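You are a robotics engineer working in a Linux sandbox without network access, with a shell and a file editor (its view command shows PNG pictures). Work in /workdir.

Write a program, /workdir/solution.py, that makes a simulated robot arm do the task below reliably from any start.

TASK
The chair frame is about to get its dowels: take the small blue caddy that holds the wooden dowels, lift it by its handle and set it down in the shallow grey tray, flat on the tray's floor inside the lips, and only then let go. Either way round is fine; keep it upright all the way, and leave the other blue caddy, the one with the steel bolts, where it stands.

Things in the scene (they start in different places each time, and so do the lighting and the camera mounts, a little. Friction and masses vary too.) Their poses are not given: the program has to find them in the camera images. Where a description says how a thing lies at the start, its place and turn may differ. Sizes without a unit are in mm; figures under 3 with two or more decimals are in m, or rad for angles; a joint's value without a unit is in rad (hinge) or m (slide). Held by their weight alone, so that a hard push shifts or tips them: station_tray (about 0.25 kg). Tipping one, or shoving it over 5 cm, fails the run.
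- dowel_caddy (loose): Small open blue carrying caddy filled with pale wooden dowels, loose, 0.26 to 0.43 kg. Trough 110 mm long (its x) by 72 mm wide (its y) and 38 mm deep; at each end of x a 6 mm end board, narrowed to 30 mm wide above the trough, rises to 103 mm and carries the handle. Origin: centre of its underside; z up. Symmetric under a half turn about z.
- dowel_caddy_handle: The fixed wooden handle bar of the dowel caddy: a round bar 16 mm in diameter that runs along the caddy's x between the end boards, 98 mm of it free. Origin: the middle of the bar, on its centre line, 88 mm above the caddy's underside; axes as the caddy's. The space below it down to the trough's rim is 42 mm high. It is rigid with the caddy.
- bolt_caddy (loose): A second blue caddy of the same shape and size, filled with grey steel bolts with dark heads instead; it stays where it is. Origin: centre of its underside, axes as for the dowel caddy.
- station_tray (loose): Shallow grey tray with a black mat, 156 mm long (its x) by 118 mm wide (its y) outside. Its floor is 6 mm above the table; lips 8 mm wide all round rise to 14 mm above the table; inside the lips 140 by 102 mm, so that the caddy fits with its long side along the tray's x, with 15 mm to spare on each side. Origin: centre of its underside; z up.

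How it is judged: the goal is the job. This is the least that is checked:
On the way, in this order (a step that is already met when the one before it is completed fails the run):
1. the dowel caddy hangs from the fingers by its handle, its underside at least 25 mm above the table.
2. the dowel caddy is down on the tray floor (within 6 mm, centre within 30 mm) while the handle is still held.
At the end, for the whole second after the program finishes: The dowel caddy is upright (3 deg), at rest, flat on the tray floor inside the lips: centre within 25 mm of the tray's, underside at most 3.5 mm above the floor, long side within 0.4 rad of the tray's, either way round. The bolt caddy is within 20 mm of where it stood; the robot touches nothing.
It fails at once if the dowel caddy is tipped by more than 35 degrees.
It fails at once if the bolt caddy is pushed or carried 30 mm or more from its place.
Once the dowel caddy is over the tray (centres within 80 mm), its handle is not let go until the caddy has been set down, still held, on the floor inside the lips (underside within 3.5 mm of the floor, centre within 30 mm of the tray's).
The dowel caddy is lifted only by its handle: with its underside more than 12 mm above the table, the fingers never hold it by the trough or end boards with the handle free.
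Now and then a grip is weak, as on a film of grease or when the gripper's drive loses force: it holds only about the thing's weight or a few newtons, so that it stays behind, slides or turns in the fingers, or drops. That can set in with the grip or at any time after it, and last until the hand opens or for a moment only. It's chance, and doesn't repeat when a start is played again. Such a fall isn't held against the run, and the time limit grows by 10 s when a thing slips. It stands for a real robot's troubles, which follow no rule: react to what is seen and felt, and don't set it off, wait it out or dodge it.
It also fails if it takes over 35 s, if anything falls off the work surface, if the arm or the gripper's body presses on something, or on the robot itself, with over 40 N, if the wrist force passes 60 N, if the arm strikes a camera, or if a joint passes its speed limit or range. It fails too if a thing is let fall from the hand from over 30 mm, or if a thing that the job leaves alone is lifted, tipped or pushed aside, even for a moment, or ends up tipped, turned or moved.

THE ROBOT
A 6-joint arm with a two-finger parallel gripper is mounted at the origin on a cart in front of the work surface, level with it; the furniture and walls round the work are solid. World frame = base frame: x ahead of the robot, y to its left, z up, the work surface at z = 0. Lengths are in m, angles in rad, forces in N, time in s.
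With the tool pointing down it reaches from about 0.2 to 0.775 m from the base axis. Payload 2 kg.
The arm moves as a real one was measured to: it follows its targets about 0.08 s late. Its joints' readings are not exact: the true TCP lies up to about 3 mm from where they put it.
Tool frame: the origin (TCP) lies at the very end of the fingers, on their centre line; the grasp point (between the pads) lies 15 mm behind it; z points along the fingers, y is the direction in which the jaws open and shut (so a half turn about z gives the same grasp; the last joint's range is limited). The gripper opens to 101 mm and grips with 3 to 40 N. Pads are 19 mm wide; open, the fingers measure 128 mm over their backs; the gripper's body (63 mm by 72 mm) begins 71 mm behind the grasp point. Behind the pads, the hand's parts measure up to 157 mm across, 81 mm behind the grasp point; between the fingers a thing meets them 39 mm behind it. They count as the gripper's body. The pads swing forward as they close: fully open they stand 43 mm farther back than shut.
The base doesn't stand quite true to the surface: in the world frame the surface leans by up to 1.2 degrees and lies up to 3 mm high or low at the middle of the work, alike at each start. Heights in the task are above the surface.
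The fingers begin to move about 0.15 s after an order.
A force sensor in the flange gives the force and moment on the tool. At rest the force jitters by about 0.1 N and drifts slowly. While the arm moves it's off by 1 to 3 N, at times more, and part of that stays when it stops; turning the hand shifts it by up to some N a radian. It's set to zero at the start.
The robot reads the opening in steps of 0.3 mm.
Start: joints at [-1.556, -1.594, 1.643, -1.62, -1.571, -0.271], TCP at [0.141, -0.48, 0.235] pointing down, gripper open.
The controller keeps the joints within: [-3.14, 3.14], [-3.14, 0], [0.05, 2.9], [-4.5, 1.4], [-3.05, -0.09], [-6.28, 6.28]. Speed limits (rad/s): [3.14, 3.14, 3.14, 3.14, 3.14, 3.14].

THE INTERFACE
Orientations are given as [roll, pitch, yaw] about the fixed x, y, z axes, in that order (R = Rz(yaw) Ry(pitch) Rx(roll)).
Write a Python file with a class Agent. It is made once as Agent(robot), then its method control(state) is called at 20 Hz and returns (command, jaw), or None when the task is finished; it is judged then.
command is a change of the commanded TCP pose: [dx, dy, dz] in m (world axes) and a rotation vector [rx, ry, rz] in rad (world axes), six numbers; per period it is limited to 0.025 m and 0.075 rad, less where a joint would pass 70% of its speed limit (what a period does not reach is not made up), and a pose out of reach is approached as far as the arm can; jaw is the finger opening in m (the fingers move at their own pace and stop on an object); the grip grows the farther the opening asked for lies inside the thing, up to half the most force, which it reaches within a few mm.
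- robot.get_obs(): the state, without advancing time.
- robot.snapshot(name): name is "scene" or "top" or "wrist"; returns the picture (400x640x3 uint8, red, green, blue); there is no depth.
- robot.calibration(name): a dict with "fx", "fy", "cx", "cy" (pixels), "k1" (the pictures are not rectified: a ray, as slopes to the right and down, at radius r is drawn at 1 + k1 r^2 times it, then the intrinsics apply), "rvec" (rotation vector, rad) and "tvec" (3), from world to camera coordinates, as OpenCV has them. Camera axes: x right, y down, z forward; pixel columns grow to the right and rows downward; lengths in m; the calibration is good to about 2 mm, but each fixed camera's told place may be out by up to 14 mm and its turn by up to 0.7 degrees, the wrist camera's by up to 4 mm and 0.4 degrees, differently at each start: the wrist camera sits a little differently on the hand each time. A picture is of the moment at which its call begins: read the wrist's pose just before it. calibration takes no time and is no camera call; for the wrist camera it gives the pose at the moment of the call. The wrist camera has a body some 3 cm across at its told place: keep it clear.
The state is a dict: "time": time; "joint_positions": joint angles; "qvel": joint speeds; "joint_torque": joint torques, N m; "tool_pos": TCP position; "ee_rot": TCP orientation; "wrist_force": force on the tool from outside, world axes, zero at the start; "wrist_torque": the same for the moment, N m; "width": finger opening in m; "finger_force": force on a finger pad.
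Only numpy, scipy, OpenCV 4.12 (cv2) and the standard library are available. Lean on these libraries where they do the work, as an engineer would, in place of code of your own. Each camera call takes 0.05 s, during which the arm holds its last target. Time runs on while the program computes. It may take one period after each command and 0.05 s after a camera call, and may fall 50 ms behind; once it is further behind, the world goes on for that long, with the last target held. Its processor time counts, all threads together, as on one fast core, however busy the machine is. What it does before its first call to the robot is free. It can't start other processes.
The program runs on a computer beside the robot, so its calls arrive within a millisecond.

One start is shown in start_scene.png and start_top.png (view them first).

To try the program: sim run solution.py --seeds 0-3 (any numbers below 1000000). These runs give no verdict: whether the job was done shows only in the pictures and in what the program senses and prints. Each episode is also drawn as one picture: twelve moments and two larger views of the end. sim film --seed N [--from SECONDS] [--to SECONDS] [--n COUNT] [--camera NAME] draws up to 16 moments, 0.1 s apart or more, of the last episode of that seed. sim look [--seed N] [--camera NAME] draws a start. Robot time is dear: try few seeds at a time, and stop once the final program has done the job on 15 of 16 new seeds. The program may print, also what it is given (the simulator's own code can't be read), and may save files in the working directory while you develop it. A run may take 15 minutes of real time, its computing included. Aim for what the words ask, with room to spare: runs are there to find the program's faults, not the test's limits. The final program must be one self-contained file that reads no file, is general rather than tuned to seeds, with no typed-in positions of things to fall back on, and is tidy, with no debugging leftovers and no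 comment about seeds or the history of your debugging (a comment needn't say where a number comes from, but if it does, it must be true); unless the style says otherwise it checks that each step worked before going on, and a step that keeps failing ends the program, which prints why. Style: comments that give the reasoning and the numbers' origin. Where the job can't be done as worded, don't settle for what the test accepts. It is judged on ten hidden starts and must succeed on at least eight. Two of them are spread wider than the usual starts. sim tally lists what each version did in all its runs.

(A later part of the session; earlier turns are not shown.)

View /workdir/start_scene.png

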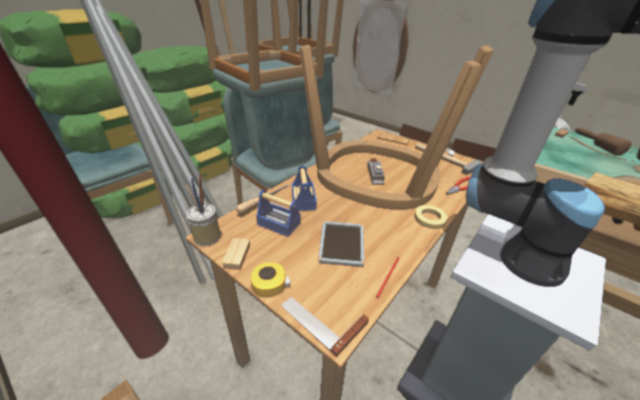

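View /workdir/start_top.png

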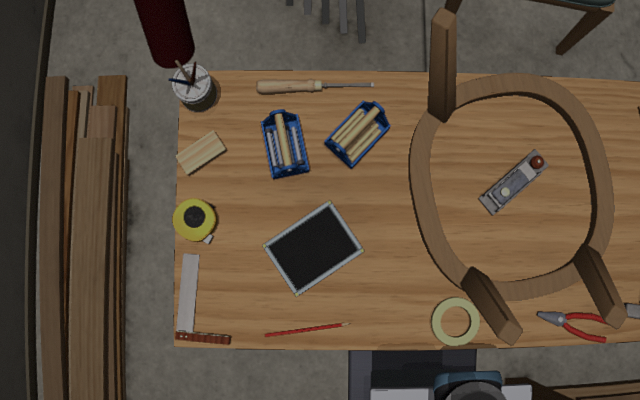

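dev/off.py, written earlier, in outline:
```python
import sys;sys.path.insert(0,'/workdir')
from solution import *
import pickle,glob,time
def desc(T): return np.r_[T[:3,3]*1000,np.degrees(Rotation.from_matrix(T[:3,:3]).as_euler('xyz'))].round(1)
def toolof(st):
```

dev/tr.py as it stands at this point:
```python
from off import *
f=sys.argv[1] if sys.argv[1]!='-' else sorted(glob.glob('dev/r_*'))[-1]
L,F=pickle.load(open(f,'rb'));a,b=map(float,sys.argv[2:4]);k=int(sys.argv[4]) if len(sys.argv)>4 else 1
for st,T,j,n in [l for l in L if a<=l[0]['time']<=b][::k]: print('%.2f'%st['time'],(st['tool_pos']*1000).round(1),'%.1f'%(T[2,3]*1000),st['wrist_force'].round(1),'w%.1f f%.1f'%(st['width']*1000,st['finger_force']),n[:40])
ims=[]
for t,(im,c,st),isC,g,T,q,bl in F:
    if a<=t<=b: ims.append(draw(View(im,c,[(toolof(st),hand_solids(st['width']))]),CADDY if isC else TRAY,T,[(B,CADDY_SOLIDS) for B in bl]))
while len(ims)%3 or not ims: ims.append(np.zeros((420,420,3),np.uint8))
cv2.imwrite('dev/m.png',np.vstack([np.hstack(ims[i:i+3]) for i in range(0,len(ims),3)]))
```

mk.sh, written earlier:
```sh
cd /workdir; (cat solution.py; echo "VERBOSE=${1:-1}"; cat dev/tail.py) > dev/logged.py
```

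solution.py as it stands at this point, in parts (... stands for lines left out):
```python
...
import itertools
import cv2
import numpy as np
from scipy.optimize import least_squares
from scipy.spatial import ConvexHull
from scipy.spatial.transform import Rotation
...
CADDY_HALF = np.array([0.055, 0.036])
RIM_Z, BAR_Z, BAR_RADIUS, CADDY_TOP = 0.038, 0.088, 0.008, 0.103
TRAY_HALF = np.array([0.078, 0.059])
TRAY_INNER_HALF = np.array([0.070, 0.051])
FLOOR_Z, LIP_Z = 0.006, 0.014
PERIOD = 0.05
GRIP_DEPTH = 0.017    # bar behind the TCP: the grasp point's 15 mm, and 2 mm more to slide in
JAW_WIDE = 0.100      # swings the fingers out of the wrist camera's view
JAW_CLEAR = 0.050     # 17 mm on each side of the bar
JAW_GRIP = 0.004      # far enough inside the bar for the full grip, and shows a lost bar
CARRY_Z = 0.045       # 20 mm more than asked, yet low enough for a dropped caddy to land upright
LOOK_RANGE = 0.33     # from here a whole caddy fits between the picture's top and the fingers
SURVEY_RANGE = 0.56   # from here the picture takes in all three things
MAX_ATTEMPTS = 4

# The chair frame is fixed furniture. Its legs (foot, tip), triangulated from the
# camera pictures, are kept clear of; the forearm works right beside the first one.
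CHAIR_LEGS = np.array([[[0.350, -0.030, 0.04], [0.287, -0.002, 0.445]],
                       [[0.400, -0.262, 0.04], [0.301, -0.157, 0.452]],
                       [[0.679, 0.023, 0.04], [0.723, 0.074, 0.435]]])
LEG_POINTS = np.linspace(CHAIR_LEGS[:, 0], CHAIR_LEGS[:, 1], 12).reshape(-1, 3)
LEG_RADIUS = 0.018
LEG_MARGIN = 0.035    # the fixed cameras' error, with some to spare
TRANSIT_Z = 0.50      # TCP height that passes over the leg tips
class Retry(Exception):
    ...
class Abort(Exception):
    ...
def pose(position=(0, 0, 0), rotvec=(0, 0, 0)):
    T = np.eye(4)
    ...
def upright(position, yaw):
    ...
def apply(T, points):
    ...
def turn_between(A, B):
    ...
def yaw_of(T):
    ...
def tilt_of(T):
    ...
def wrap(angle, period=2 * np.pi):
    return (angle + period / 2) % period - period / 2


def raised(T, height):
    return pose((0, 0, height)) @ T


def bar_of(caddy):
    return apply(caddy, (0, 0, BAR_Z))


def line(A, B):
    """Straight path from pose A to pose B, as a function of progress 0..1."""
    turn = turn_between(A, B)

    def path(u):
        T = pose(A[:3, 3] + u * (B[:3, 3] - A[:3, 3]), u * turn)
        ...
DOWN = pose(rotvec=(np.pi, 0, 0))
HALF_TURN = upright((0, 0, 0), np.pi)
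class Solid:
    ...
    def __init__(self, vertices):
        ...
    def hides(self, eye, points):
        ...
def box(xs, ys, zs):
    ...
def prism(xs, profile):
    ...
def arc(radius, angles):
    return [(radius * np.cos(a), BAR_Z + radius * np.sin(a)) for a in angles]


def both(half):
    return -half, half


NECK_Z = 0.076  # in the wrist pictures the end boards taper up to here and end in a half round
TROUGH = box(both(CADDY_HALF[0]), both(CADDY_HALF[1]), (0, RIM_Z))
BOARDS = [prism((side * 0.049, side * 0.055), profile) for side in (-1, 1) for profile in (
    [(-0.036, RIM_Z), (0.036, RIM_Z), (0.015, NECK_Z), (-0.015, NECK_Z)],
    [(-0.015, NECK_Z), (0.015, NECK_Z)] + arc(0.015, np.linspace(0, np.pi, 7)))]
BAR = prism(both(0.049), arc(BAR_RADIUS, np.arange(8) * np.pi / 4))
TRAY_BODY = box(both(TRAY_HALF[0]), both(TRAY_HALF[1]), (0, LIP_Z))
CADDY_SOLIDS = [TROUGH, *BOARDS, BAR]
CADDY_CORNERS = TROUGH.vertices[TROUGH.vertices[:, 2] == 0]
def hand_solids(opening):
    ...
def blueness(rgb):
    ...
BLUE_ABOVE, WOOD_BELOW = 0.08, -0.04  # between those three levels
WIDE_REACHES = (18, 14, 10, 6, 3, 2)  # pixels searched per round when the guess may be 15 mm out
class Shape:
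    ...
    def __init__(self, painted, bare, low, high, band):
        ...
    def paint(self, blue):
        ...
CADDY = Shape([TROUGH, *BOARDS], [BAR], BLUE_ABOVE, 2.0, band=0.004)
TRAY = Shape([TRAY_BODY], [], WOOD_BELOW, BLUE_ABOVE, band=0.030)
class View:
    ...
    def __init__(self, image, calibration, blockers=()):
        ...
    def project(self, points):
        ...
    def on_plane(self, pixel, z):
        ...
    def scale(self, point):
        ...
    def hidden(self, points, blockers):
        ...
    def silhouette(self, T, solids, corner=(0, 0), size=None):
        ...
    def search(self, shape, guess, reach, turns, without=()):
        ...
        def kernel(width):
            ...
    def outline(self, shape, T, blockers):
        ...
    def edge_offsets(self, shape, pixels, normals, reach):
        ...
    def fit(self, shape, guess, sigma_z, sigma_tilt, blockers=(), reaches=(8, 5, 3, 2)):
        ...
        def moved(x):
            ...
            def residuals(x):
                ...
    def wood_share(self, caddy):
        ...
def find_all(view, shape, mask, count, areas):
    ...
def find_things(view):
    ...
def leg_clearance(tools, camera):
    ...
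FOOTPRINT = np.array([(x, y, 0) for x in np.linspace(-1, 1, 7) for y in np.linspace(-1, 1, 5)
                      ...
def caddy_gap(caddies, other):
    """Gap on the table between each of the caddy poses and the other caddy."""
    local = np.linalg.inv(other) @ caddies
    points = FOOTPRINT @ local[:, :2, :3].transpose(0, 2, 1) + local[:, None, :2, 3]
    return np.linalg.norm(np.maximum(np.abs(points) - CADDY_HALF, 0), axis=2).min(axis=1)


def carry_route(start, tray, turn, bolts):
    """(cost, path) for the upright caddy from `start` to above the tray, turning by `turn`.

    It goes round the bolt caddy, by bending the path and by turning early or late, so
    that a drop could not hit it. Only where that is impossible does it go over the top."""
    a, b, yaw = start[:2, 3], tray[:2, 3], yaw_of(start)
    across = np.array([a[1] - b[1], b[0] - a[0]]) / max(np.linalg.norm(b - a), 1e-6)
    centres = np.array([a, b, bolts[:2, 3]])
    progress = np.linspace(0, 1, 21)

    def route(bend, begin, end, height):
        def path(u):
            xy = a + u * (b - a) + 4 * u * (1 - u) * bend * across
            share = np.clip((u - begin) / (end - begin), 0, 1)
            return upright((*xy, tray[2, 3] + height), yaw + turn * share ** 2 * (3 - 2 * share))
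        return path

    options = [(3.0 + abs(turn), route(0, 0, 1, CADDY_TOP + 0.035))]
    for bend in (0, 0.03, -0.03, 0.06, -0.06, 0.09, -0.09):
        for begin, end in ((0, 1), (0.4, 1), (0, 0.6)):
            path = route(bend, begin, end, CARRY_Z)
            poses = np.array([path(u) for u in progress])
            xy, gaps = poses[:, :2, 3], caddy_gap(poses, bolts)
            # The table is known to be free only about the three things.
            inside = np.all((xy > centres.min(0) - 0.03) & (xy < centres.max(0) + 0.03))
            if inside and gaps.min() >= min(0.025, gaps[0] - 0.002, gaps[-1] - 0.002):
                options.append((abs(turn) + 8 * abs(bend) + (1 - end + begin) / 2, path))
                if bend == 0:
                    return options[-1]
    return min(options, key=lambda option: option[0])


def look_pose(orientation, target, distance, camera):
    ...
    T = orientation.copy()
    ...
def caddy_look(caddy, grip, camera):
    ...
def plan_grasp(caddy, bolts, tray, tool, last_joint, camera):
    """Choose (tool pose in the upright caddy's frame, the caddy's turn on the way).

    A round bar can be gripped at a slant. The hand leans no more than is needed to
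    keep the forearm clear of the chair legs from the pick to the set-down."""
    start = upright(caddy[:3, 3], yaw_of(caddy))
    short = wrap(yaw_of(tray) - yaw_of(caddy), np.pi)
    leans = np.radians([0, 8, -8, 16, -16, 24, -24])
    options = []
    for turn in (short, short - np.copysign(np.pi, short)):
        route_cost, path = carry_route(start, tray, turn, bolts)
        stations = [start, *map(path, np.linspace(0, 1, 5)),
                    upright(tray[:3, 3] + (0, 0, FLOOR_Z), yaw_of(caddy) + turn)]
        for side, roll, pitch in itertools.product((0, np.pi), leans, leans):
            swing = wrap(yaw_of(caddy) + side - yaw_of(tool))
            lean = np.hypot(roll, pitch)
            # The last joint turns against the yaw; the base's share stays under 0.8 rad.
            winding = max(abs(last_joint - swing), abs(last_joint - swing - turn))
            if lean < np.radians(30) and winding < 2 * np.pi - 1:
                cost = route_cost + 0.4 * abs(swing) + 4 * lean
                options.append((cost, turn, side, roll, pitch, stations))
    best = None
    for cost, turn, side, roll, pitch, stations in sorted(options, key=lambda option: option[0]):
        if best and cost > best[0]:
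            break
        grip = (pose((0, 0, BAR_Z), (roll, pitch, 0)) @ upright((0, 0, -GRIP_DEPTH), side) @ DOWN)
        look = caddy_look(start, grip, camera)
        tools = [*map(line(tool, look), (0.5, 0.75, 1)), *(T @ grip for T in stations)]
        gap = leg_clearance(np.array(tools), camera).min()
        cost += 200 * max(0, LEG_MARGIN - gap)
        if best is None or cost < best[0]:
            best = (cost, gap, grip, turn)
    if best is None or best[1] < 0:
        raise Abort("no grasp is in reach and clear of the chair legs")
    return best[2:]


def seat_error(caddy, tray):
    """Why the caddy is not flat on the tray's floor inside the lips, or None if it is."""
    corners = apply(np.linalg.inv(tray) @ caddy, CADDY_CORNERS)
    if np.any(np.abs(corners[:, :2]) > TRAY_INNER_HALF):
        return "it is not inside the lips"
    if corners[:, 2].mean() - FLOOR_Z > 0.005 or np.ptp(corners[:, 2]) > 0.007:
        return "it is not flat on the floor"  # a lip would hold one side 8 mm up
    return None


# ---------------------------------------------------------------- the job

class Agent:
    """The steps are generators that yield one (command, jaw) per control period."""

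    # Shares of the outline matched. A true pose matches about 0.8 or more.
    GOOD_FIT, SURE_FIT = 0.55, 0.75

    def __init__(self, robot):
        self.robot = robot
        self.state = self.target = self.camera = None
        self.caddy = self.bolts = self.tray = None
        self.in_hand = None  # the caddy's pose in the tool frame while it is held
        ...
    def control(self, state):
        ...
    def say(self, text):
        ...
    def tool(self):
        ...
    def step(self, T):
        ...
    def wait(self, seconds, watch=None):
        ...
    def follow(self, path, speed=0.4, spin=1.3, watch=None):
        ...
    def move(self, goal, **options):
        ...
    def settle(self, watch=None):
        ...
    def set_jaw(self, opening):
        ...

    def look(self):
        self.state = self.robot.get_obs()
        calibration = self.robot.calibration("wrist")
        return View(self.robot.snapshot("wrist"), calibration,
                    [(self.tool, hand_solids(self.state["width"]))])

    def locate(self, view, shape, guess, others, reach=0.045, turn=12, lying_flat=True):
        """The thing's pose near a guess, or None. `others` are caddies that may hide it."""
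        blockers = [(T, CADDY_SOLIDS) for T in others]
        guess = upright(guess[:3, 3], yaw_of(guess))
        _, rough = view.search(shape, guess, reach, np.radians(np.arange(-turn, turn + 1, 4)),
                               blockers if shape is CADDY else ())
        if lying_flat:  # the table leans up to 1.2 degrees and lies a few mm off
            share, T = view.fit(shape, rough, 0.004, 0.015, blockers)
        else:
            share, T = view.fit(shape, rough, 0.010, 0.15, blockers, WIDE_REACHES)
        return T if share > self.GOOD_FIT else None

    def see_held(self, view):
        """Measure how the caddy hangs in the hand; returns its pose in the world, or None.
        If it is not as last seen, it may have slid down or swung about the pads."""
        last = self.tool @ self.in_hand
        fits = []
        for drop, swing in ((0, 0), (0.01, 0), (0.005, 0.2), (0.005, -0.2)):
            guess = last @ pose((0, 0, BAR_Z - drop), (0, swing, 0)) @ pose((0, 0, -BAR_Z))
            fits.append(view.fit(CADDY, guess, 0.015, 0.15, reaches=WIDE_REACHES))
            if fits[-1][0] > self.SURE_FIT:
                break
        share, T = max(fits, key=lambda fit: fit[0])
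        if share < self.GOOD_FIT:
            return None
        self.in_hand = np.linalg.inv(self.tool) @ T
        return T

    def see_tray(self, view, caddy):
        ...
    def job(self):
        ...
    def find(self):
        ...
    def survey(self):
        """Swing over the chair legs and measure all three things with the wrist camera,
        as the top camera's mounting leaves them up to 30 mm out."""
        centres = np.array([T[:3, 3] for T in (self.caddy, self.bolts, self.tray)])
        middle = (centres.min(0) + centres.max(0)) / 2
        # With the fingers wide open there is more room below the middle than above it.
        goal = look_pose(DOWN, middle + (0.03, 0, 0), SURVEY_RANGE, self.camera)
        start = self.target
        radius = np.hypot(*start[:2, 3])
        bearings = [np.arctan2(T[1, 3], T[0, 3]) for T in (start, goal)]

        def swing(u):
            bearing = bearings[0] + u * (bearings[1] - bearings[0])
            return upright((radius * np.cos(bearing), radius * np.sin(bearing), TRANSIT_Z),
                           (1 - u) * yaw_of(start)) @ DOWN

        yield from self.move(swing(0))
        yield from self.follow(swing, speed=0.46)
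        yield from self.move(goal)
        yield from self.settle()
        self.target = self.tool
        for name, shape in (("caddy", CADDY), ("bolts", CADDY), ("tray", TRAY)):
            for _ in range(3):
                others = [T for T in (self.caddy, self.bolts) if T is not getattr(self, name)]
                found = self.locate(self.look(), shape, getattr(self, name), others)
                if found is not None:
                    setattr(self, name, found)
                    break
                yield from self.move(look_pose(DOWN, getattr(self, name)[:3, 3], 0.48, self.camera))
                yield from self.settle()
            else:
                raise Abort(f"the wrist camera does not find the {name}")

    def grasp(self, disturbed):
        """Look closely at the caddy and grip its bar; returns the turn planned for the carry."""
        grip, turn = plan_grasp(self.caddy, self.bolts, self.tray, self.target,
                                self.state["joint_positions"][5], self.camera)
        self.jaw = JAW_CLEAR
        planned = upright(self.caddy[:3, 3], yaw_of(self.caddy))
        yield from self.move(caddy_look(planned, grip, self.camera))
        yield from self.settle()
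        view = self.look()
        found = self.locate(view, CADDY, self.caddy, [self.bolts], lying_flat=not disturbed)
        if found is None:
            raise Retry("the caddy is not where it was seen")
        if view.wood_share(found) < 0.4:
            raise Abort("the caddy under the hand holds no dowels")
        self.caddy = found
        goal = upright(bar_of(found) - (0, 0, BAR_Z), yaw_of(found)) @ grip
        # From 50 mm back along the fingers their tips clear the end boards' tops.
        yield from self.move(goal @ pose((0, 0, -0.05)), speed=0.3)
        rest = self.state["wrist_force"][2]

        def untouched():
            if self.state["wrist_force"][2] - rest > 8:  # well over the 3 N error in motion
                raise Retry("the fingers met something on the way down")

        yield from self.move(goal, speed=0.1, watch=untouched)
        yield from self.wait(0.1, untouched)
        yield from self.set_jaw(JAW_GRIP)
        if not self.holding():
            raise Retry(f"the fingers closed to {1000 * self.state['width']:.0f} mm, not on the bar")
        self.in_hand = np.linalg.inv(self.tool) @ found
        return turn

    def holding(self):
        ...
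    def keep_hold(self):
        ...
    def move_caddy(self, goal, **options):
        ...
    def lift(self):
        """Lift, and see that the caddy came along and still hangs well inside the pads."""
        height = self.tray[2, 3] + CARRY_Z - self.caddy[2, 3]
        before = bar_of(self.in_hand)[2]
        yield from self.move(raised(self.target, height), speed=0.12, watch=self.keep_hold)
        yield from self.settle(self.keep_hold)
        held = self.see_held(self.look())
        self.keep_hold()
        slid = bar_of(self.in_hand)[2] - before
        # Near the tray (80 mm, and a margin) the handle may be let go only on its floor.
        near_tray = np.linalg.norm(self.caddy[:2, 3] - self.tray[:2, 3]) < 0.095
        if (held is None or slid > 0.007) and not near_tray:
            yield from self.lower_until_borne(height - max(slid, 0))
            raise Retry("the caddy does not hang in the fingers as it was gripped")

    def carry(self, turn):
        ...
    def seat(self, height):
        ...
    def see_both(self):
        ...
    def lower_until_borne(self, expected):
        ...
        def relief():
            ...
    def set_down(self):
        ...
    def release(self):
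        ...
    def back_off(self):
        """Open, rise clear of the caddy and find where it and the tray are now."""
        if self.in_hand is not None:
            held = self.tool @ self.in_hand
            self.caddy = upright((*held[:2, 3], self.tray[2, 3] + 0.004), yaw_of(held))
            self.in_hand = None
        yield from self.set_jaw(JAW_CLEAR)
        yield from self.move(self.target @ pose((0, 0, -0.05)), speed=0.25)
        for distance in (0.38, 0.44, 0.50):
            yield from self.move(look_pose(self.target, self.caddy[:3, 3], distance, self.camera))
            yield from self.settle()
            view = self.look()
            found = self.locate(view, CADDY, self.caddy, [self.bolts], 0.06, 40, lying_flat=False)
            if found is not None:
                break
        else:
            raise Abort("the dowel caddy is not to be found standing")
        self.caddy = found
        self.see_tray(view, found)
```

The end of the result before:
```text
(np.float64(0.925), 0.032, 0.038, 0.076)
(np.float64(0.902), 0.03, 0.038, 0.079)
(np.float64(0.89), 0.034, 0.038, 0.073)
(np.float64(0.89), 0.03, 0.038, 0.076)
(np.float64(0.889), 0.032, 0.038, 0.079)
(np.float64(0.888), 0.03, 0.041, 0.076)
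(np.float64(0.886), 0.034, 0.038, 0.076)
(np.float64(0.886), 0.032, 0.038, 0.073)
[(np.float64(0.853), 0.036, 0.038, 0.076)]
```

```bash
cd /workdir; python3 - <<'E'
s=open('solution.py').read()
def rep(a,b):
    global s
    assert s.count(a)==1,a
    s=s.replace(a,b)
rep("NECK_Z = 0.076  # in the wrist pictures the end boards taper up to here and end in a half round",
"# Fitted to wrist pictures: the end boards taper from 64 mm wide at the rim up to a\n# 30 mm neck at this height, and end in a half round.\nNECK_Z = 0.076")
rep("[(-0.036, RIM_Z), (0.036, RIM_Z),","[(-0.032, RIM_Z), (0.032, RIM_Z),")
rep('''            if fits[-1][0] > self.SURE_FIT:
                break
''','')
rep('''        If it is not as last seen, it may have slid down or swung about the pads."""''','''        It may have slid down or swung about the pads, so several guesses are tried."""''')
rep('''    # Shares of the outline matched. A true pose matches about 0.8 or more.
    GOOD_FIT, SURE_FIT = 0.55, 0.75
''','''    GOOD_FIT = 0.6  # share of the outline matched; a true pose matches about 0.8 or more
''')
open('solution.py','w').write(s)
E
OMP_NUM_THREADS=1 python3 dev/basin.py | grep ' 14 '; sh dev/mk.sh 0; sim run dev/logged.py --seeds 1,6,7,8,9,10,11,12
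```

```text
   C 14 0.88 0.94 [626.9 305.8  45.1   0.2  -0.   79.6] [0. 0. 0. 0. 0. 0. 0. 0.] 0.98
   C 14 0.88 0.94 [430.2 317.1  44.9   0.1  -0.   92.3] [0. 0. 0. 0. 0. 0. 0. 0.] 0.98
   T 14 0.98 0.97 [433.4 312.5   1.   -0.4   0.4 -87.7] [0.  0.1 0.  0.  0.  0.1 0.1 0. ] False
   C 14 0.88 0.94 [432.8 312.4   8.8   0.1  -0.1  92.3] [0.  0.  0.  0.  0.1 0.  0.1 0. ] 1.0
   T 14 0.99 0.97 [433.5 312.5   1.1  -0.5   0.4 -87.6] [0. 0. 0. 0. 0. 0. 0. 0.] False
   C 14 0.89 0.9 [520.  305.6  42.5   0.2   0.2 -10.8] [0.2 0.2 0.3 0.3 0.1 0.3 0.3 0.1] 1.0
   C 14 0.91 0.89 [364.5 201.9  41.4  -0.3  -0.2 -83.4] [0.1 0.1 0.2 0.1 0.1 0.1 0.1 0.2] 1.0
   T 14 0.93 0.89 [368.3 205.5  -2.9   0.3  -0.  -83.5] [0.1 0.  0.  0.  0.  0.  0.  0. ] False
   C 14 1.0 0.89 [367.8 206.3   5.1   0.3   0.5 -83.7] [0.6 0.4 0.5 0.3 0.6 0.4 0.6 0.5] 1.0
   T 14 0.93 0.9 [368.3 205.8  -2.3  -1.5  -0.1 -83.5] [0.1 0.1 0.1 0.1 0.1 0.  0.1 0.1] False
   C 14 0.73 0.94 [615.3 341.6  40.    0.3   0.3 -24. ] [0. 0. 0. 0. 0. 0. 0. 0.] 0.98
   C 14 0.84 0.94 [450.5 341.5  40.8  -0.2   0.1 -83.8] [0.  0.  0.1 0.  0.  0.  0.  0. ] 0.95
   T 14 0.95 0.95 [453.3 340.9  -3.1   0.1   0.3 -83.9] [0. 0. 0. 0. 0. 0. 0. 0.] False
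   C 14 0.86 0.94 [452.9 341.8   4.3   0.2   0.6 -83.9] [0. 0. 0. 0. 0. 0. 0. 0.] 0.98
   T 14 0.87 0.91 [453.2 340.6  -3.1   3.3   0.6 -83.7] [0.1 0.1 0.3 0.1 0.1 0.1 0.2 0.1] False
   C 14 0.84 0.93 [487.4 181.1  35.8  -0.4  -0.8  86.7] [0. 0. 0. 0. 0. 0. 0. 0.] 0.93
   C 14 0.82 0.93 [373.1 346.4  39.9   0.    0.  107.7] [0. 0. 0. 0. 0. 0. 0. 0.] 0.93
   T 14 0.95 0.93 [371.9 346.6  -2.5   0.6   0.6 -72.4] [0. 0. 0. 0. 0. 0. 0. 0.] False
   C 14 0.84 0.93 [372.3 346.8   4.7  -0.5  -0.2 107.5] [0. 0. 0. 0. 0. 0. 0. 0.] 0.89
   T 14 0.94 0.94 [371.8 346.3  -2.5   0.5   0.5 -72.4] [0. 0. 0. 0. 0. 0. 0. 0.] False
   C 14 0.79 0.86 [556.5 366.5  45.   -0.   -0.1  63.5] [0. 0. 0. 0. 0. 0. 0. 0.] 0.93
   C 14 0.79 0.86 [411.8 194.1  44.6   0.1   0.  124.5] [0. 0. 0. 0. 0. 0. 0. 0.] 0.95
seed 1: ran (17.36 s, 0.56 s of it while the program computed)
  peaks (forces smoothed over 0.04 s; joint_speed as a share of its limit): {'wrist_N': 6.08, 'joint_speed': 0.51}
  printed:
       plan [-2.4  0.  71.2 -0.   8.   0. ] 67
    15.96 s: done: the dowel caddy stands in the tray
       min leg gap 0.043 final in tray [  0.8  -0.1   6.4  -0.3   0.2 179.7] r_1799214168970.pkl
seed 6: ran (17.22 s, 0.62 s of it while the program computed)
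  peaks (forces smoothed over 0.04 s; joint_speed as a share of its limit): {'wrist_N': 4.71, 'joint_speed': 0.51}
  printed:
       plan [ -4.6  -4.6  72.3 -16.4  15.8  -2.3] 68
    15.81 s: done: the dowel caddy stands in the tray
       min leg gap 0.036 final in tray [   0.8   -0.2    5.4    0.3    0.2 -180. ] r_1799214170235.pkl
seed 7: ran (17.13 s, 0.58 s of it while the program computed)
  peaks (forces smoothed over 0.04 s; joint_speed as a share of its limit): {'wrist_N': 4.46, 'joint_speed': 0.51}
  printed:
       plan [ 0.  0. 71. -0.  0.  0.] -65
    15.78 s: done: the dowel caddy stands in the tray
       min leg gap 0.036 final in tray [-1.1 -0.   7.7 -0.   0.5 -0.2] r_1799214169516.pkl
seed 8: ran (17.27 s, 0.57 s of it while the program computed)
  peaks (forces smoothed over 0.04 s; joint_speed as a share of its limit): {'wrist_N': 4.99, 'joint_speed': 0.51}
  printed:
       plan [ -4.6  -4.6  72.3 -16.4  15.8  -2.3] -85
    15.92 s: done: the dowel caddy stands in the tray
       min leg gap 0.036 final in tray [-0.9 -1.8  4.3 -0.1  0.1 -0.2] r_1799214170347.pkl
seed 9: ran (22.42 s, 0.77 s of it while the program computed)
  peaks (forces smoothed over 0.04 s; joint_speed as a share of its limit): {'wrist_N': 4.75, 'joint_speed': 0.51}
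  printed:
       plan [  4.7  -2.3  71.8  -8.2 -15.9   1.2] -2
     8.87 s: attempt 1 failed: the bar slipped out of the fingers
       plan [  4.7  -2.3  71.8  -8.2 -15.9   1.2] -1
    21.07 s: done: the dowel caddy stands in the tray
       min leg gap 0.038 final in tray [ 0.8  0.1  6.7  0.1 -0.1 -0.7] r_1799214191208.pkl
seed 10: ran (16.72 s, 0.53 s of it while the program computed)
  peaks (forces smoothed over 0.04 s; joint_speed as a share of its limit): {'wrist_N': 7.52, 'joint_speed': 0.51}
  printed:
       plan [-2.4  0.  71.2 -0.   8.   0. ] 42
    15.38 s: done: the dowel caddy stands in the tray
       min leg gap 0.037 final in tray [  0.5  -0.6   6.8   0.1   0.2 179.9] r_1799214183209.pkl
seed 11: ran (17.43 s, 0.63 s of it while the program computed)
  peaks (forces smoothed over 0.04 s; joint_speed as a share of its limit): {'wrist_N': 7.35, 'joint_speed': 0.51}
  printed:
       plan [  6.9   0.   72.5  -0.  -24.    0. ] -9
    16.08 s: done: the dowel caddy stands in the tray
       min leg gap 0.033 final in tray [-0.5 -1.3  8.6 -0.6  0.4  0.3] r_1799214185162.pkl
seed 12: ran (17.33 s, 0.53 s of it while the program computed)
  peaks (forces smoothed over 0.04 s; joint_speed as a share of its limit): {'wrist_N': 7.84, 'joint_speed': 0.51}
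  printed:
       plan [  2.4   0.   71.2  -0.    8.  180. ] 13
    15.98 s: done: the dowel caddy stands in the tray
       min leg gap 0.046 final in tray [ 0.3 -0.3  7.3 -0.1 -0.2  0.1] r_1799214185514.pkl
seed 1 drawn, picture: /workdir/pics/film_17_1.png
seed 6 drawn, picture: /workdir/pics/film_17_6.png
seed 7 drawn, picture: /workdir/pics/film_17_7.png
seed 8 drawn, picture: /workdir/pics/film_17_8.png
seed 9 drawn, picture: /workdir/pics/film_17_9.png
seed 10 drawn, picture: /workdir/pics/film_17_10.png
seed 11 drawn, picture: /workdir/pics/film_17_11.png
seed 12 drawn, picture: /workdir/pics/film_17_12.png
8 run
```

```bash
cd /workdir; cat > dev/plan.py <<'E'
from off import *
L,F=pickle.load(open(sorted(glob.glob('dev/r_*'))[-1],'rb'));t,(im,c,st)=F[0][:2]
cam=np.linalg.inv(pose(c['tvec'],c['rvec'])@toolof(st));rng=np.random.default_rng(1);out=[]
while len(out)<200:
    tr=upright((rng.uniform(.33,.5),rng.uniform(.15,.40),0),rng.uniform(-3,3))
    a,b=[upright((rng.uniform(.45,.70),rng.uniform(.14,.43),0),rng.uniform(-3,3)) for _ in 'ab']
    if caddy_gap(a[None],b)[0]<.015 or caddy_gap(b[None],a)[0]<.015 or min(caddy_gap(tr[None],x)[0] for x in(a,b))<.04: continue
    C=np.array([T[:3,3] for T in(a,b,tr)]);tool=look_pose(DOWN,(C.min(0)+C.max(0))/2+(.03,0,0),SURVEY_RANGE,cam)
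    t=time.time()
    try: g,turn=plan_grasp(a,b,tr,tool,.2,cam)
    except Abort: print('abort',desc(a),desc(tr));out.append([-1]*7);continue
    dt=time.time()-t;_,p=carry_route(a,tr,turn,b);P=np.array([p(u) for u in np.linspace(0,1,60)])
    look=caddy_look(a,g,cam);seat=p(1).copy();seat[2,3]=.006
    Ts=[*map(line(tool,look),np.linspace(0,1,20)),*map(line(look,a@g),np.linspace(0,1,10)),*(P@g),seat@g]
    gap=leg_clearance(np.array(Ts),cam).min()
    out.append([gap,dt,np.degrees(tilt_of(g@DOWN)),abs(np.degrees(turn)),P[0,2,3],caddy_gap(P,b).min() if P[0,2,3]<.1 else 1,leg_clearance(np.array([look_pose(T@g,T[:3,3]*[1,1,0],d,cam) for T in (P[0],P[30],P[-1]) for d in (.38,.44,.5)]),cam).min()])
    if gap<.02: print(np.round(out[-1],3),desc(a)[[0,1,5]],desc(tr)[[0,1,5]])
out=np.array(out);print(np.percentile(out,[0,2,10,50,90,98,100],axis=0),(out[:,4]>.1).mean())
E
OMP_NUM_THREADS=1 python3 dev/plan.py
cat > dev/drop.py <<'E'

_L=Agent
class Agent(_L):
    dropped=0
    def control(s,st):
        r=super().control(st)
        if r is not None and s.in_hand is not None and s.dropped<6 and s.log[-1][3].startswith('carry/follow'):
            d=np.linalg.norm((s.tool@s.in_hand)[:2,3]-s.tray[:2,3])
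            if d<DIST or s.dropped: s.dropped+=1; return r[0],0.026
        elif s.dropped: s.dropped=9
        return r
E
for d in 0.13 0.06 0.035; do (cat dev/logged.py; echo "VERBOSE=1;DIST=$d"; cat dev/drop.py) > dev/drop_$d.py; done
sim run dev/drop_0.13.py --seeds 13; sim run dev/drop_0.06.py --seeds 14-15
```

```text
[ 0.012  0.094 22.627 75.608  0.045  0.026 -1.   ] [686.1 208.1  38.1] [396.9 190.5 113.7]
[ 0.017  0.093 24.    39.702  0.045  0.038 -1.   ] [658.7 143.9 -77.8] [480.6 212.7  62.5]
[ 0.019  0.11  28.844 75.652  0.045  0.031 -1.   ] [676.5 154.8 -62.3] [ 372.6  262.7 -166.6]
[  0.018   0.112  28.844 115.038   0.045   0.029   0.042] [ 642.1  142.5 -132.7] [334.6 296.3 -67.7]
[ 0.02   0.092 28.844 68.181  0.045  0.032 -1.   ] [699.2 148.3 -23.1] [388.5 274.6 -91.2]
[[  0.0118   0.0027   0.       0.2084   0.045    0.0157  -1.    ]
 [  0.0199   0.0027   0.       1.2891   0.045    0.0181  -1.    ]
 [  0.0305   0.0028   0.       7.7469   0.045    0.0263  -1.    ]
 [  0.0383   0.0232  17.8885  44.8039   0.045    0.0522   0.0739]
 [  0.0505   0.0732  28.8444  84.0405   0.138    1.       0.1114]
 [  0.0739   0.0998  28.8444  94.184    0.138    1.       0.1191]
 [  0.0823   0.1121  28.8444 139.7368   0.138    1.       0.1265]] 0.105
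seed 13: ran (23.72 s, 0.82 s of it while the program computed)
  peaks (forces smoothed over 0.04 s; joint_speed as a share of its limit): {'wrist_N': 4.5, 'joint_speed': 0.51}
  printed:
       4.62 C 0.89 [562.8 322.5   2.5   0.   -0.1 -22.7]
       4.67 C 0.97 [599.  201.7   1.1  -0.3  -0.2 -11.6]
       4.72 T 0.90 [378.6 282.   -0.4  -0.   -0.1 -73.5]
       plan [ 0.  0. 71. -0.  0.  0.] -51
       5.88 C 0.87 [560.9 322.9   3.7   0.1  -0.1 -22.7]
       9.12 C 0.93 [559.2 322.1  43.5   0.1  -0.  -22.8]
       9.12 C 0.93 [559.2 322.1  43.5   0.1  -0.  -22.8]
       9.12 C 0.93 [559.2 322.1  43.5   0.1  -0.  -22.8]
       9.12 C 0.93 [559.2 322.1  43.5   0.1  -0.  -22.8]
    10.64 s: attempt 1 failed: the bar slipped out of the fingers
       12.44 C 1.00 [449.9 328.7  11.6 -10.3   3.4 -55.7]
       12.44 T 0.89 [375.1 281.9   1.2   0.    0.  -73.7]
       plan [ 0.  0. 71. -0.  0.  0.] -18
       13.25 C 1.00 [450.  328.4  11.8 -10.3   3.4 -55.6]
       16.50 C 0.81 [447.7 328.2  43.6 -13.1   3.  -55.6]
       16.50 C 0.81 [447.7 328.2  43.5 -13.1   3.  -55.6]
       16.50 C 0.81 [447.7 328.2  43.6 -13.1   3.  -55.6]
       16.50 C 0.81 [447.7 328.2  43.6 -13.1   3.  -55.6]
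       18.32 C 0.82 [374.4 281.9  45.4  -0.2   0.1 -73.7]
       18.32 C 0.82 [374.4 281.9  45.3  -0.2   0.1 -73.7]
       18.32 C 0.82 [374.4 281.9  45.4  -0.2   0.1 -73.7]
       18.32 C 0.81 [374.4 281.9  45.3  -0.2   0.1 -73.7]
       18.32 T 0.94 [373.9 282.4  -0.2   0.    0.1 -73.6]
       20.73 C 0.82 [373.7 282.1   6.6   0.   -0.  -73.6]
       20.73 C 0.82 [373.7 282.1   6.4  -0.   -0.  -73.6]
       20.73 C 0.82 [373.7 282.1   6.7   0.1   0.  -73.6]
       20.73 C 0.82 [373.7 282.1   6.6   0.   -0.  -73.6]
       20.73 T 0.97 [374.  282.5   0.1   0.    0.1 -73.7]
       22.37 C 0.92 [372.3 281.    4.6  -2.    0.1 -73.8]
    22.37 s: done: the dowel caddy stands in the tray
       min leg gap 0.038 final in tray [ 1.  -2.1  4.5 -2.  -0.  -0. ] r_1799214246289.pkl
seed 13 drawn, picture: /workdir/pics/film_18_13.png
1 run
seed 14: ran (23.77 s, 0.82 s of it while the program computed)
  peaks (forces smoothed over 0.04 s; joint_speed as a share of its limit): {'wrist_N': 5.68, 'joint_speed': 0.51}
  printed:
       4.74 C 1.00 [551.3 249.3   0.5   0.3   0.  -38.9]
       4.79 C 0.97 [602.2 353.8   1.9   0.    0.1 -26.3]
       4.84 T 0.90 [392.4 327.4  -6.5   0.3  -0.1 -39.2]
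       plan [ 2.4 -2.4 71.3 -8.1 -8.   0.6] 0
       6.04 C 1.00 [551.6 250.    1.5   0.5   0.  -39. ]
       9.29 C 0.94 [550.8 250.2  38.3   0.3   0.1 -39.4]
       9.29 C 0.94 [550.8 250.1  38.2   0.3   0.1 -39.4]
       9.29 C 0.36 [541.8 239.8  34.4   0.5   3.7 -39.5]
       9.29 C 0.94 [550.8 250.2  38.2   0.3   0.1 -39.4]
    11.07 s: attempt 1 failed: the bar slipped out of the fingers
       12.92 C 0.98 [381.9 316.6   7.1   0.8   0.  -38.8]
       12.92 T 0.83 [394.4 325.3  -0.3   0.4  -0.  -38.4]
       plan [ 0.  0. 71. -0.  0.  0.] 0
       13.91 C 0.96 [381.9 316.5   7.8   0.5   0.1 -38.8]
       17.21 C 0.94 [381.  317.   44.    0.4   0.2 -38.9]
       17.21 C 0.94 [381.  317.   44.    0.5   0.2 -38.9]
       17.21 C 0.94 [381.  317.   44.    0.4   0.2 -38.9]
       17.21 C 0.94 [381.  317.   44.    0.4   0.2 -38.9]
       18.54 C 0.93 [394.1 325.2  44.4  -0.1   0.  -38.4]
       18.54 C 0.93 [394.1 325.2  44.3  -0.1   0.  -38.4]
       18.54 C 0.93 [394.1 325.2  44.4  -0.1   0.  -38.4]
       18.54 C 0.93 [394.1 325.2  44.3  -0.1   0.  -38.4]
       18.54 T 0.97 [394.1 326.    0.7   0.4  -0.  -38.6]
       20.78 C 0.93 [393.7 326.    7.9   0.4   0.2 -38.7]
       20.78 C 0.93 [393.7 326.    7.9   0.4   0.2 -38.7]
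       20.78 C 0.93 [393.7 326.    7.9   0.4   0.2 -38.7]
       20.78 C 0.93 [393.7 326.    7.9   0.4   0.2 -38.7]
       20.78 T 0.91 [393.9 325.9   0.6   0.4  -0.  -38.6]
       22.43 C 0.96 [394.1 325.9   7.7   0.5   0.2 -38.6]
    22.43 s: done: the dowel caddy stands in the tray
       min leg gap 0.042 final in tray [ 0.2  0.2  7.1  0.1  0.2 -0. ] r_1799214267830.pkl
seed 15: ran (24.58 s, 0.78 s of it while the program computed)
  peaks (forces smoothed over 0.04 s; joint_speed as a share of its limit): {'wrist_N': 6.54, 'joint_speed': 0.51}
  printed:
       4.63 C 0.98 [598.3 277.7   2.    0.1   0.3 -77.1]
       4.68 C 0.85 [501.9 383.4   0.5   0.5  -0.5   9. ]
       4.73 T 0.89 [373.7 201.3   0.3   0.2  -0.  -85.8]
       plan [  4.7   0.   71.7  -0.  -16.    0. ] -9
       6.48 C 0.89 [604.2 274.7   3.6   0.4   0.5 -77. ]
       9.73 C 0.92 [608.3 275.6  44.9   0.1   0.9 -77.1]
       9.73 C 0.92 [608.2 275.6  44.9   0.1   0.8 -77.1]
       9.73 C 0.92 [608.2 275.7  44.9   0.1   0.9 -77.1]
       9.73 C 0.97 [608.5 275.7  44.8   0.6   0.8 -77.1]
    11.85 s: attempt 1 failed: the bar slipped out of the fingers
       13.75 C 0.86 [371.9 193.4   7.9   0.4   0.4 -84.1]
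       13.75 T 0.88 [381.5 196.6   0.3   0.2   0.1 -86.1]
       plan [  4.7   0.   71.7  -0.  -16.    0. ] -2
       14.62 C 0.94 [372.2 193.8   7.9   0.5   0.6 -84.1]
       17.94 C 0.86 [376.3 194.3  44.5   0.3   1.  -84.2]
       17.94 C 0.86 [376.3 194.3  44.4   0.3   1.  -84.2]
       17.94 C 0.86 [376.3 194.4  44.5   0.3   1.  -84.2]
       17.94 C 0.52 [373.3 187.3  46.1  -5.3  -2.9 -84.2]
       19.21 C 0.91 [381.  196.5  44.9  -0.2  -0.  -86.1]
       19.21 C 0.92 [381.  196.6  44.9  -0.1  -0.  -86.1]
       19.21 C 0.91 [381.  196.6  44.9  -0.1   0.  -86.1]
       19.21 C 0.76 [376.7 195.7  43.  -10.2  -0.2 -85.9]
       19.21 T 0.90 [381.6 196.5   1.3   0.2   0.1 -86.2]
       21.54 C 1.00 [381.7 197.7   8.3   0.4   0.9 -86.2]
       21.54 C 1.00 [381.7 197.7   8.2   0.3   0.9 -86.2]
       21.54 C 1.00 [381.6 197.7   8.3   0.3   0.9 -86.2]
       21.54 C 1.00 [381.7 197.7   8.2   0.3   0.9 -86.2]
       21.54 T 0.90 [381.3 196.4   1.3   0.2   0.1 -86.1]
       23.23 C 1.00 [381.8 197.9   8.    0.3   0.9 -86.4]
    23.23 s: done: the dowel caddy stands in the tray
       min leg gap 0.040 final in tray [-1.4  0.6  6.7  0.1  0.8 -0.3] r_1799214268679.pkl
seed 14 drawn, picture: /workdir/pics/film_20_14.png
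seed 15 drawn, picture: /workdir/pics/film_20_15.png
2 run
```

View /workdir/pics/film_18_13.png

```bash
cd /workdir; python3 dev/tr.py dev/r_1799214246289.pkl 20.1 22.5 2
```

View /workdir/dev/m.png

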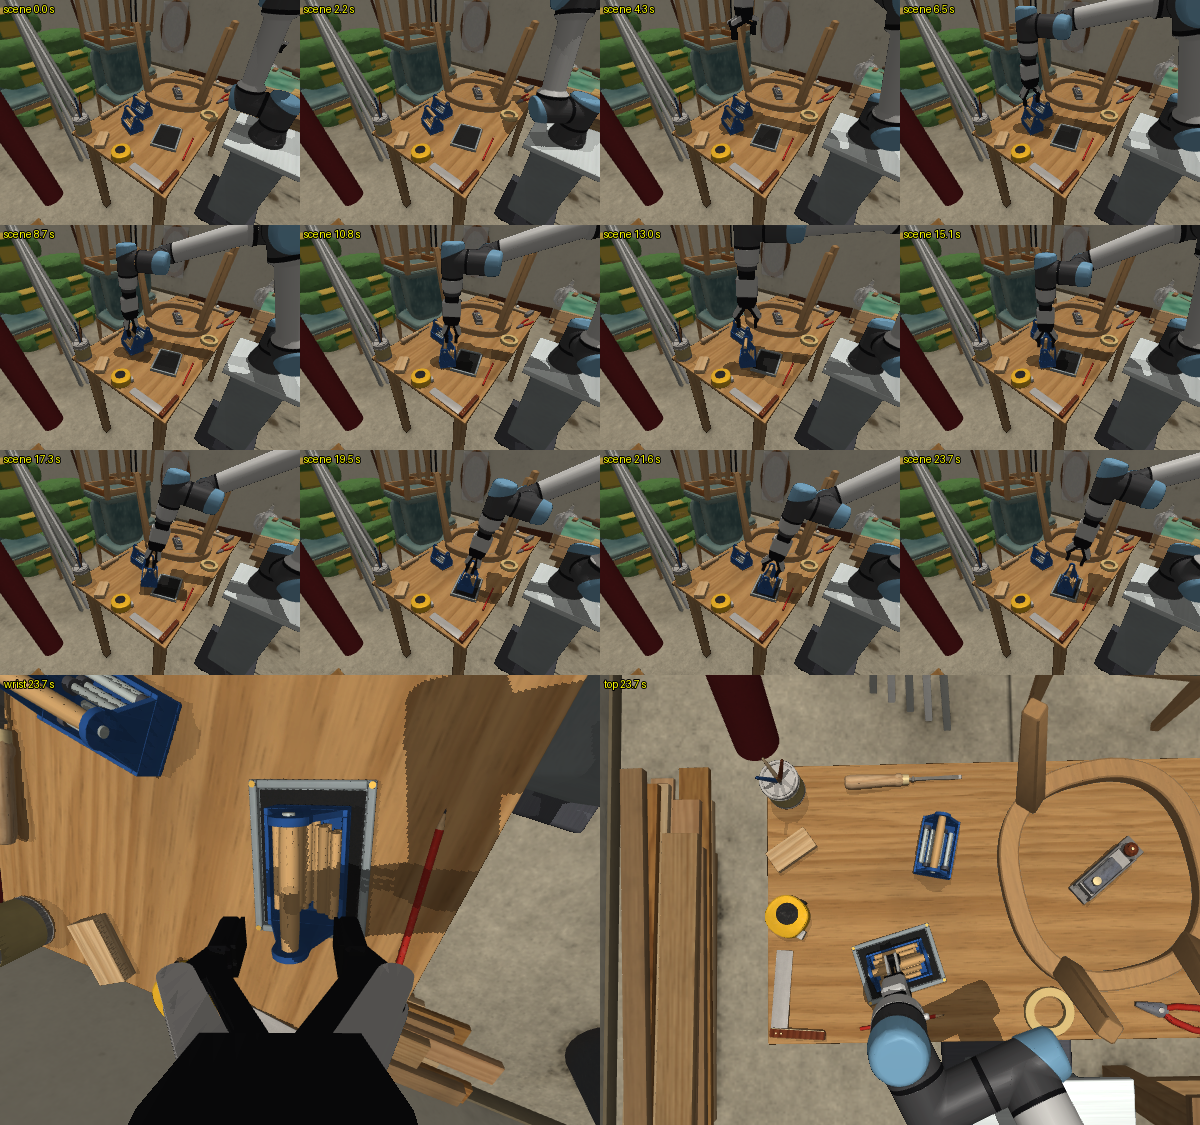

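```text
20.12 [375.3 280.   83.2] 82.5 [-0.5  0.1 -3.6] w13.9 f18.1 set_down/lower_until_borne
20.23 [375.3 280.   82.4] 81.7 [-0.8  0.1 -3.3] w13.9 f18.1 set_down/lower_until_borne
20.32 [375.3 280.   81.6] 80.9 [-0.3  0.2 -3.5] w13.9 f18.1 set_down/lower_until_borne
20.43 [375.6 280.1  81. ] 80.1 [0.9 0.2 0.3] w13.9 f18.4 set_down/lower_until_borne
20.52 [376.  280.2  80.8] 80.9 [1.7 0.7 3.4] w13.9 f18.7 set_down/lower_until_borne/settle/wait
20.62 [375.7 280.1  81. ] 80.9 [ 0.3  0.1 -0.5] w13.9 f18.4 set_down/lower_until_borne/settle/wait
20.73 [375.7 280.1  81. ] 80.9 [ 0.7  0.1 -0.1] w13.9 f18.4 release/set_jaw/wait
21.02 [375.7 280.1  81. ] 80.9 [1.  0.2 0.1] w13.9 f18.4 release/set_jaw/wait
21.12 [375.6 280.1  80.9] 80.9 [ 0.9  0.1 -1.2] w19.0 f0.4 release/set_jaw/wait
21.22 [375.6 280.1  80.9] 80.9 [-0.1  0.1 -0.3] w31.5 f0.0 release/set_jaw/wait
21.32 [375.6 280.1  80.9] 80.9 [ 0.1  0.2 -0.2] w44.3 f0.0 release/set_jaw/wait
21.42 [375.6 280.1  80.9] 81.0 [ 0.2 -0.2 -0.4] w50.0 f0.0 release/move/follow
21.52 [375.5 280.1  81. ] 83.9 [-0.2 -0.  -0.7] w50.0 f0.0 release/move/follow
21.62 [374.9 280.   83.1] 93.6 [-0.1  0.2 -1.8] w50.0 f0.0 release/move/follow
21.72 [372.9 279.8  90.9] 110.1 [-0.1  0.3 -2.1] w50.0 f0.0 release/move/follow
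21.82 [369.4 279.6 105.7] 128.6 [ 0.6  0.3 -1.5] w50.0 f0.0 release/move/follow
21.92 [365.3 279.5 123.9] 141.9 [-0.3  0.7 -1.2] w50.0 f0.0 release/move/follow
22.02 [361.9 279.4 138.8] 148.0 [ 0.  -0.1  0.1] w50.0 f0.0 release/move/follow
22.12 [360.  279.3 146.8] 148.9 [ 0.3 -0.4 -0.6] w50.0 f0.0 release/move/follow
22.22 [359.4 279.2 149. ] 148.9 [ 0.5  0.2 -0.6] w50.0 f0.0 release/settle/wait
22.32 [359.2 279.1 149. ] 148.9 [ 0.5  0.2 -0.7] w50.0 f0.0 release/settle/wait
```

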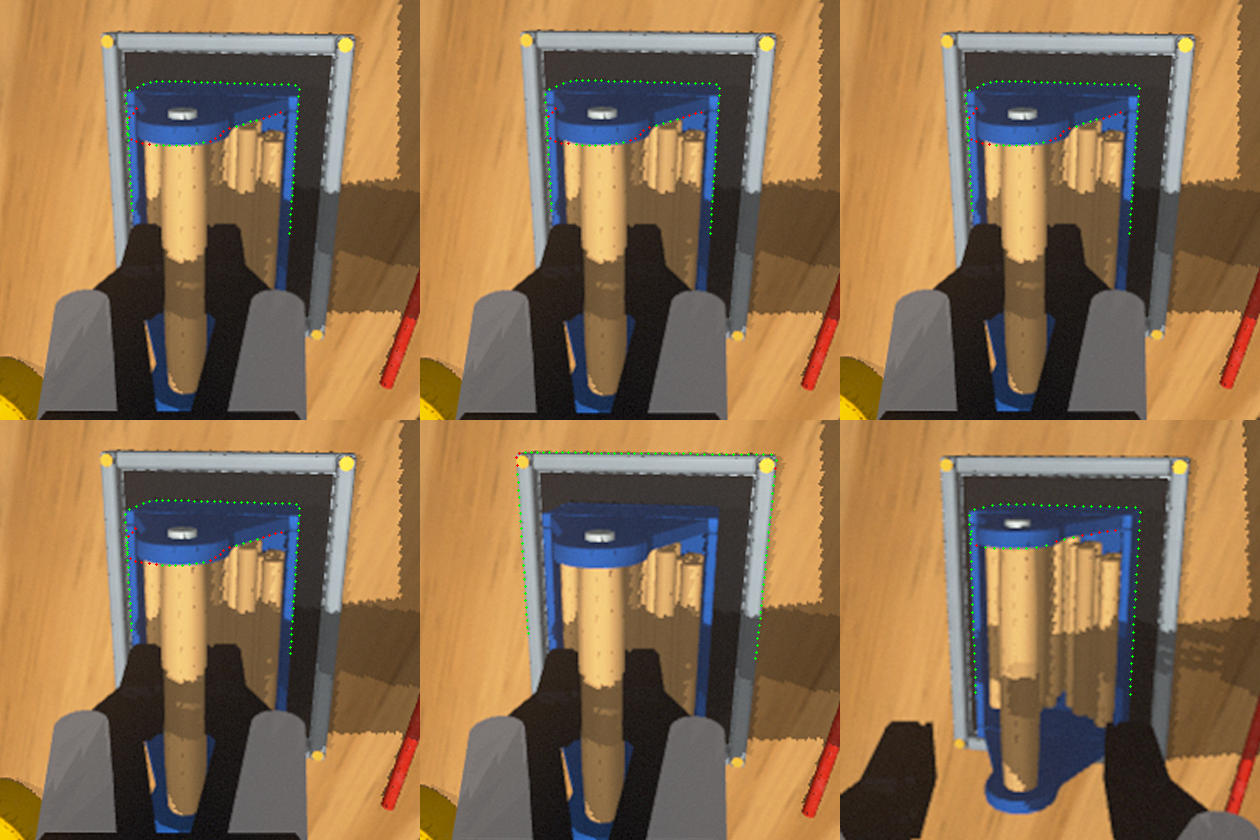

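```bash
cd /workdir; python3 - <<'E'
s=open('solution.py').read()
def rep(a,b):
    global s
    assert s.count(a)==1,a
    s=s.replace(a,b)
rep('''    for bend in (0, 0.03, -0.03, 0.06, -0.06, 0.09, -0.09):''','''    for bend in (0, 0.03, -0.03, 0.06, -0.06, 0.09, -0.09, 0.12, -0.12):''')
rep('''            if inside and gaps.min() >= min(0.025, gaps[0] - 0.002, gaps[-1] - 0.002):
                options.append((abs(turn) + 8 * abs(bend) + (1 - end + begin) / 2, path))
                if bend == 0:
                    return options[-1]
''','''            # A gap of 25 mm is wanted; 15 mm is still twice the error between two looks.
            at_ends = min(gaps[0], gaps[-1]) - 0.002
            if inside and gaps.min() >= min(0.015, at_ends):
                tight = max(0, min(0.025, at_ends) - gaps.min())
                cost = abs(turn) + 8 * abs(bend) + (1 - end + begin) / 2 + 150 * tight
                if bend == 0 and tight == 0:
                    return cost, path
                options.append((cost, path))
''')
rep("(3.0 + abs(turn), route","(4.0 + abs(turn), route")
rep('''(tool pose in the upright caddy's frame,''','''(tool pose in the caddy's frame,''')
rep('''    start = upright(caddy[:3, 3], yaw_of(caddy))
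    short''','''    short''')
rep("carry_route(start, tray, turn, bolts)\n        stations = [start,","carry_route(caddy, tray, turn, bolts)\n        stations = [caddy,")
rep('''        look = caddy_look(start, grip, camera)
''','''        if tilt_of(caddy @ grip @ DOWN) > MAX_LEAN:  # a dropped caddy may lean on a lip
            continue
        look = caddy_look(caddy, grip, camera)
''')
rep("lean < np.radians(30) and","lean < MAX_LEAN and")
rep("MAX_ATTEMPTS = 4\n","MAX_LEAN = np.radians(32)  # up to here the hand's body stays higher than a caddy beside it\nMAX_ATTEMPTS = 4\n")
rep('''        planned = upright(self.caddy[:3, 3], yaw_of(self.caddy))
        yield from self.move(caddy_look(planned, grip, self.camera))
        yield from self.settle()
        view = self.look()
''','''        view = yield from self.look_from(caddy_look(self.caddy, grip, self.camera))
''')
rep("goal = upright(bar_of(found) - (0, 0, BAR_Z), yaw_of(found)) @ grip","goal = found @ grip")
rep('''    def locate(self, view''','''    def look_from(self, goal):
        yield from self.move(goal)
        yield from self.settle()
        self.target = self.tool  # in case the controller clipped a command on the way
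        return self.look()

    def vantages(self, thing):
        """Tool poses for a wider look at a thing that are in reach and clear of the chair."""
        level = upright((0, 0, 0), yaw_of(self.target)) @ DOWN
        for orientation, distance in ((self.target, 0.38), (level, 0.42), (level, 0.48),
                                      (self.target, 0.32), (level, 0.35)):
            goal = look_pose(orientation, thing[:3, 3], distance, self.camera)
            way = np.array([line(self.target, goal)(u) for u in (0.5, 0.75, 1)])
            if leg_clearance(way, self.camera).min() > LEG_MARGIN / 2:
                yield goal

    def locate(self, view''')
a=s.index('        yield from self.move(goal)\n        yield from self.settle()\n        self.target = self.tool\n        for name');b=s.index('    def grasp(self')
s=s[:a]+'''        view = yield from self.look_from(goal)
        self.caddy, view = yield from self.seek(view, "dowel caddy", CADDY, self.caddy, [self.bolts])
        self.bolts, view = yield from self.seek(view, "bolt caddy", CADDY, self.bolts, [self.caddy])
        self.tray, _ = yield from self.seek(view, "tray", TRAY, self.tray, [self.caddy, self.bolts])
        # From this far the tall caddies give the table's height better than the flat tray does.
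        self.tray[2, 3] = (self.caddy[2, 3] + self.bolts[2, 3]) / 2

    def seek(self, view, name, shape, guess, others, **options):
        """Locate a thing in the given view, or else from other vantages: (pose, view)."""
        vantages = self.vantages(guess)
        while True:
            found = self.locate(view, shape, guess, others, **options) if view else None
            if found is not None:
                return found, view
            goal = next(vantages, None)
            if goal is None:
                raise Abort(f"the wrist camera does not find the {name} standing")
            view = yield from self.look_from(goal)

'''+s[b:]
a=s.index('        for distance in (0.38, 0.44')
s=s[:a]+'''        self.caddy, view = yield from self.seek(None, "dowel caddy", CADDY, self.caddy, [self.bolts],
                                                reach=0.06, turn=40, lying_flat=False)
        self.see_tray(view, self.caddy)
'''
rep("def bar_of(caddy):\n    return apply(caddy, (0, 0, BAR_Z))\n\n\n","")
rep("        before = bar_of(self.in_hand)[2]\n","        before = apply(self.in_hand, (0, 0, BAR_Z))[2]\n")
rep("slid = bar_of(self.in_hand)[2] - before","slid = apply(self.in_hand, (0, 0, BAR_Z))[2] - before  # along the fingers")
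open('solution.py','w').write(s)
E
sed -i 's/leg_clearance(np.array(\[look_pose(T@g.*cam).min()\])/min(max(leg_clearance(np.array([look_pose(T@g,T[:3,3]*[1,1,0],d,cam) for d in (.38,.32)]),cam)) for T in (P[0],P[30],P[-1]))])/' dev/plan.py
OMP_NUM_THREADS=1 python3 dev/plan.py; sh dev/mk.sh 0
(cat dev/logged.py; echo "DIST=0.12"; cat dev/drop.py) > dev/drop_a.py
# force the over-the-top route
sed 's/if inside and gaps.min() >= min(0.015, at_ends):/if False:/' dev/logged.py > dev/over.py
# force the put-back-and-regrip branch once
sed 's/if (held is None or slid > 0.007) and not near_tray:/if self.state["time"] < 11:/' dev/logged.py > dev/putback.py
sim run dev/drop_a.py --seeds 16-17; sim run dev/over.py --seeds 18; sim run dev/putback.py --seeds 19
```

```text
[ 0.012  0.089 22.627 75.608  0.045  0.026  0.046] [686.1 208.1  38.1] [396.9 190.5 113.7]
[ 0.017  0.088 24.    39.702  0.045  0.038  0.069] [658.7 143.9 -77.8] [480.6 212.7  62.5]
[ 0.019  0.112 28.844 75.652  0.045  0.031  0.069] [676.5 154.8 -62.3] [ 372.6  262.7 -166.6]
[ 0.02   0.09  28.844 68.181  0.045  0.032  0.07 ] [699.2 148.3 -23.1] [388.5 274.6 -91.2]
[[  0.0118   0.0024   0.       0.2084   0.045    0.015    0.0434]
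 [  0.0203   0.0024   0.       1.2891   0.045    0.0173   0.0499]
 [  0.0305   0.0025   0.       7.7469   0.045    0.0248   0.0629]
 [  0.0383   0.0258  17.8885  44.8822   0.045    0.0477   0.0843]
 [  0.0505   0.0679  28.8444  84.0405   0.045    0.1299   0.1118]
 [  0.0739   0.1051  28.8444  94.184    0.138    1.       0.1191]
 [  0.0823   0.1143  28.8444 143.7617   0.138    1.       0.1266]] 0.07
seed 16: ran (24.43 s, 0.93 s of it while the program computed)
  peaks (forces smoothed over 0.04 s; joint_speed as a share of its limit): {'wrist_N': 9.33, 'joint_speed': 0.51}
  printed:
       plan [ 0.  0. 71. -0.  0.  0.] 42
    11.23 s: attempt 1 failed: the bar slipped out of the fingers
       plan [ 0.  0. 71. -0.  0.  0.] 2
    23.08 s: done: the dowel caddy stands in the tray
       min leg gap 0.038 final in tray [   0.1    0.9    7.    -0.3    0.1 -179.9] r_1799214349869.pkl
seed 17: ran (24.63 s, 1.03 s of it while the program computed)
  peaks (forces smoothed over 0.04 s; joint_speed as a share of its limit): {'wrist_N': 4.74, 'joint_speed': 0.51}
  printed:
       plan [  2.3  -6.9  72.6 -24.2  -7.8   1.7] -82
    10.90 s: attempt 1 failed: the bar slipped out of the fingers
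       plan [  4.6  -4.6  72.3 -16.4 -15.8   2.3] -39
    23.28 s: done: the dowel caddy stands in the tray
       min leg gap 0.033 final in tray [-0.7  1.7  6.5 -0.3  0.4 -0.4] r_1799214350141.pkl
seed 16 drawn, picture: /workdir/pics/film_22_16.png
seed 17 drawn, picture: /workdir/pics/film_22_17.png
2 run
seed 18: ran (19.1 s, 0.7 s of it while the program computed)
  peaks (forces smoothed over 0.04 s; joint_speed as a share of its limit): {'wrist_N': 4.78, 'joint_speed': 0.51}
  printed:
       plan [  4.6  -4.6  72.3 -16.4 -15.8   2.3] -43
    17.75 s: done: the dowel caddy stands in the tray
       min leg gap 0.043 final in tray [-0.7  2.7  6.7  0.8  0.4 -0.2] r_1799214369380.pkl
seed 18 drawn, picture: /workdir/pics/film_23_18.png
1 run
seed 19: ran (26.34 s, 1.09 s of it while the program computed)
  peaks (forces smoothed over 0.04 s; joint_speed as a share of its limit): {'wrist_N': 6.15, 'joint_speed': 0.51}
  printed:
       plan [  2.3  -6.9  72.6 -24.2  -7.8   1.7] -75
    11.70 s: attempt 1 failed: the caddy does not hang in the fingers as it was gripped
       plan [  4.5  -6.8  73.1 -24.6 -15.5   3.4] -74
    24.99 s: done: the dowel caddy stands in the tray
       min leg gap 0.030 final in tray [0.6 0.  5.6 0.4 0.  0.1] r_1799214391831.pkl
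seed 19 drawn, picture: /workdir/pics/film_24_19.png
1 run
```

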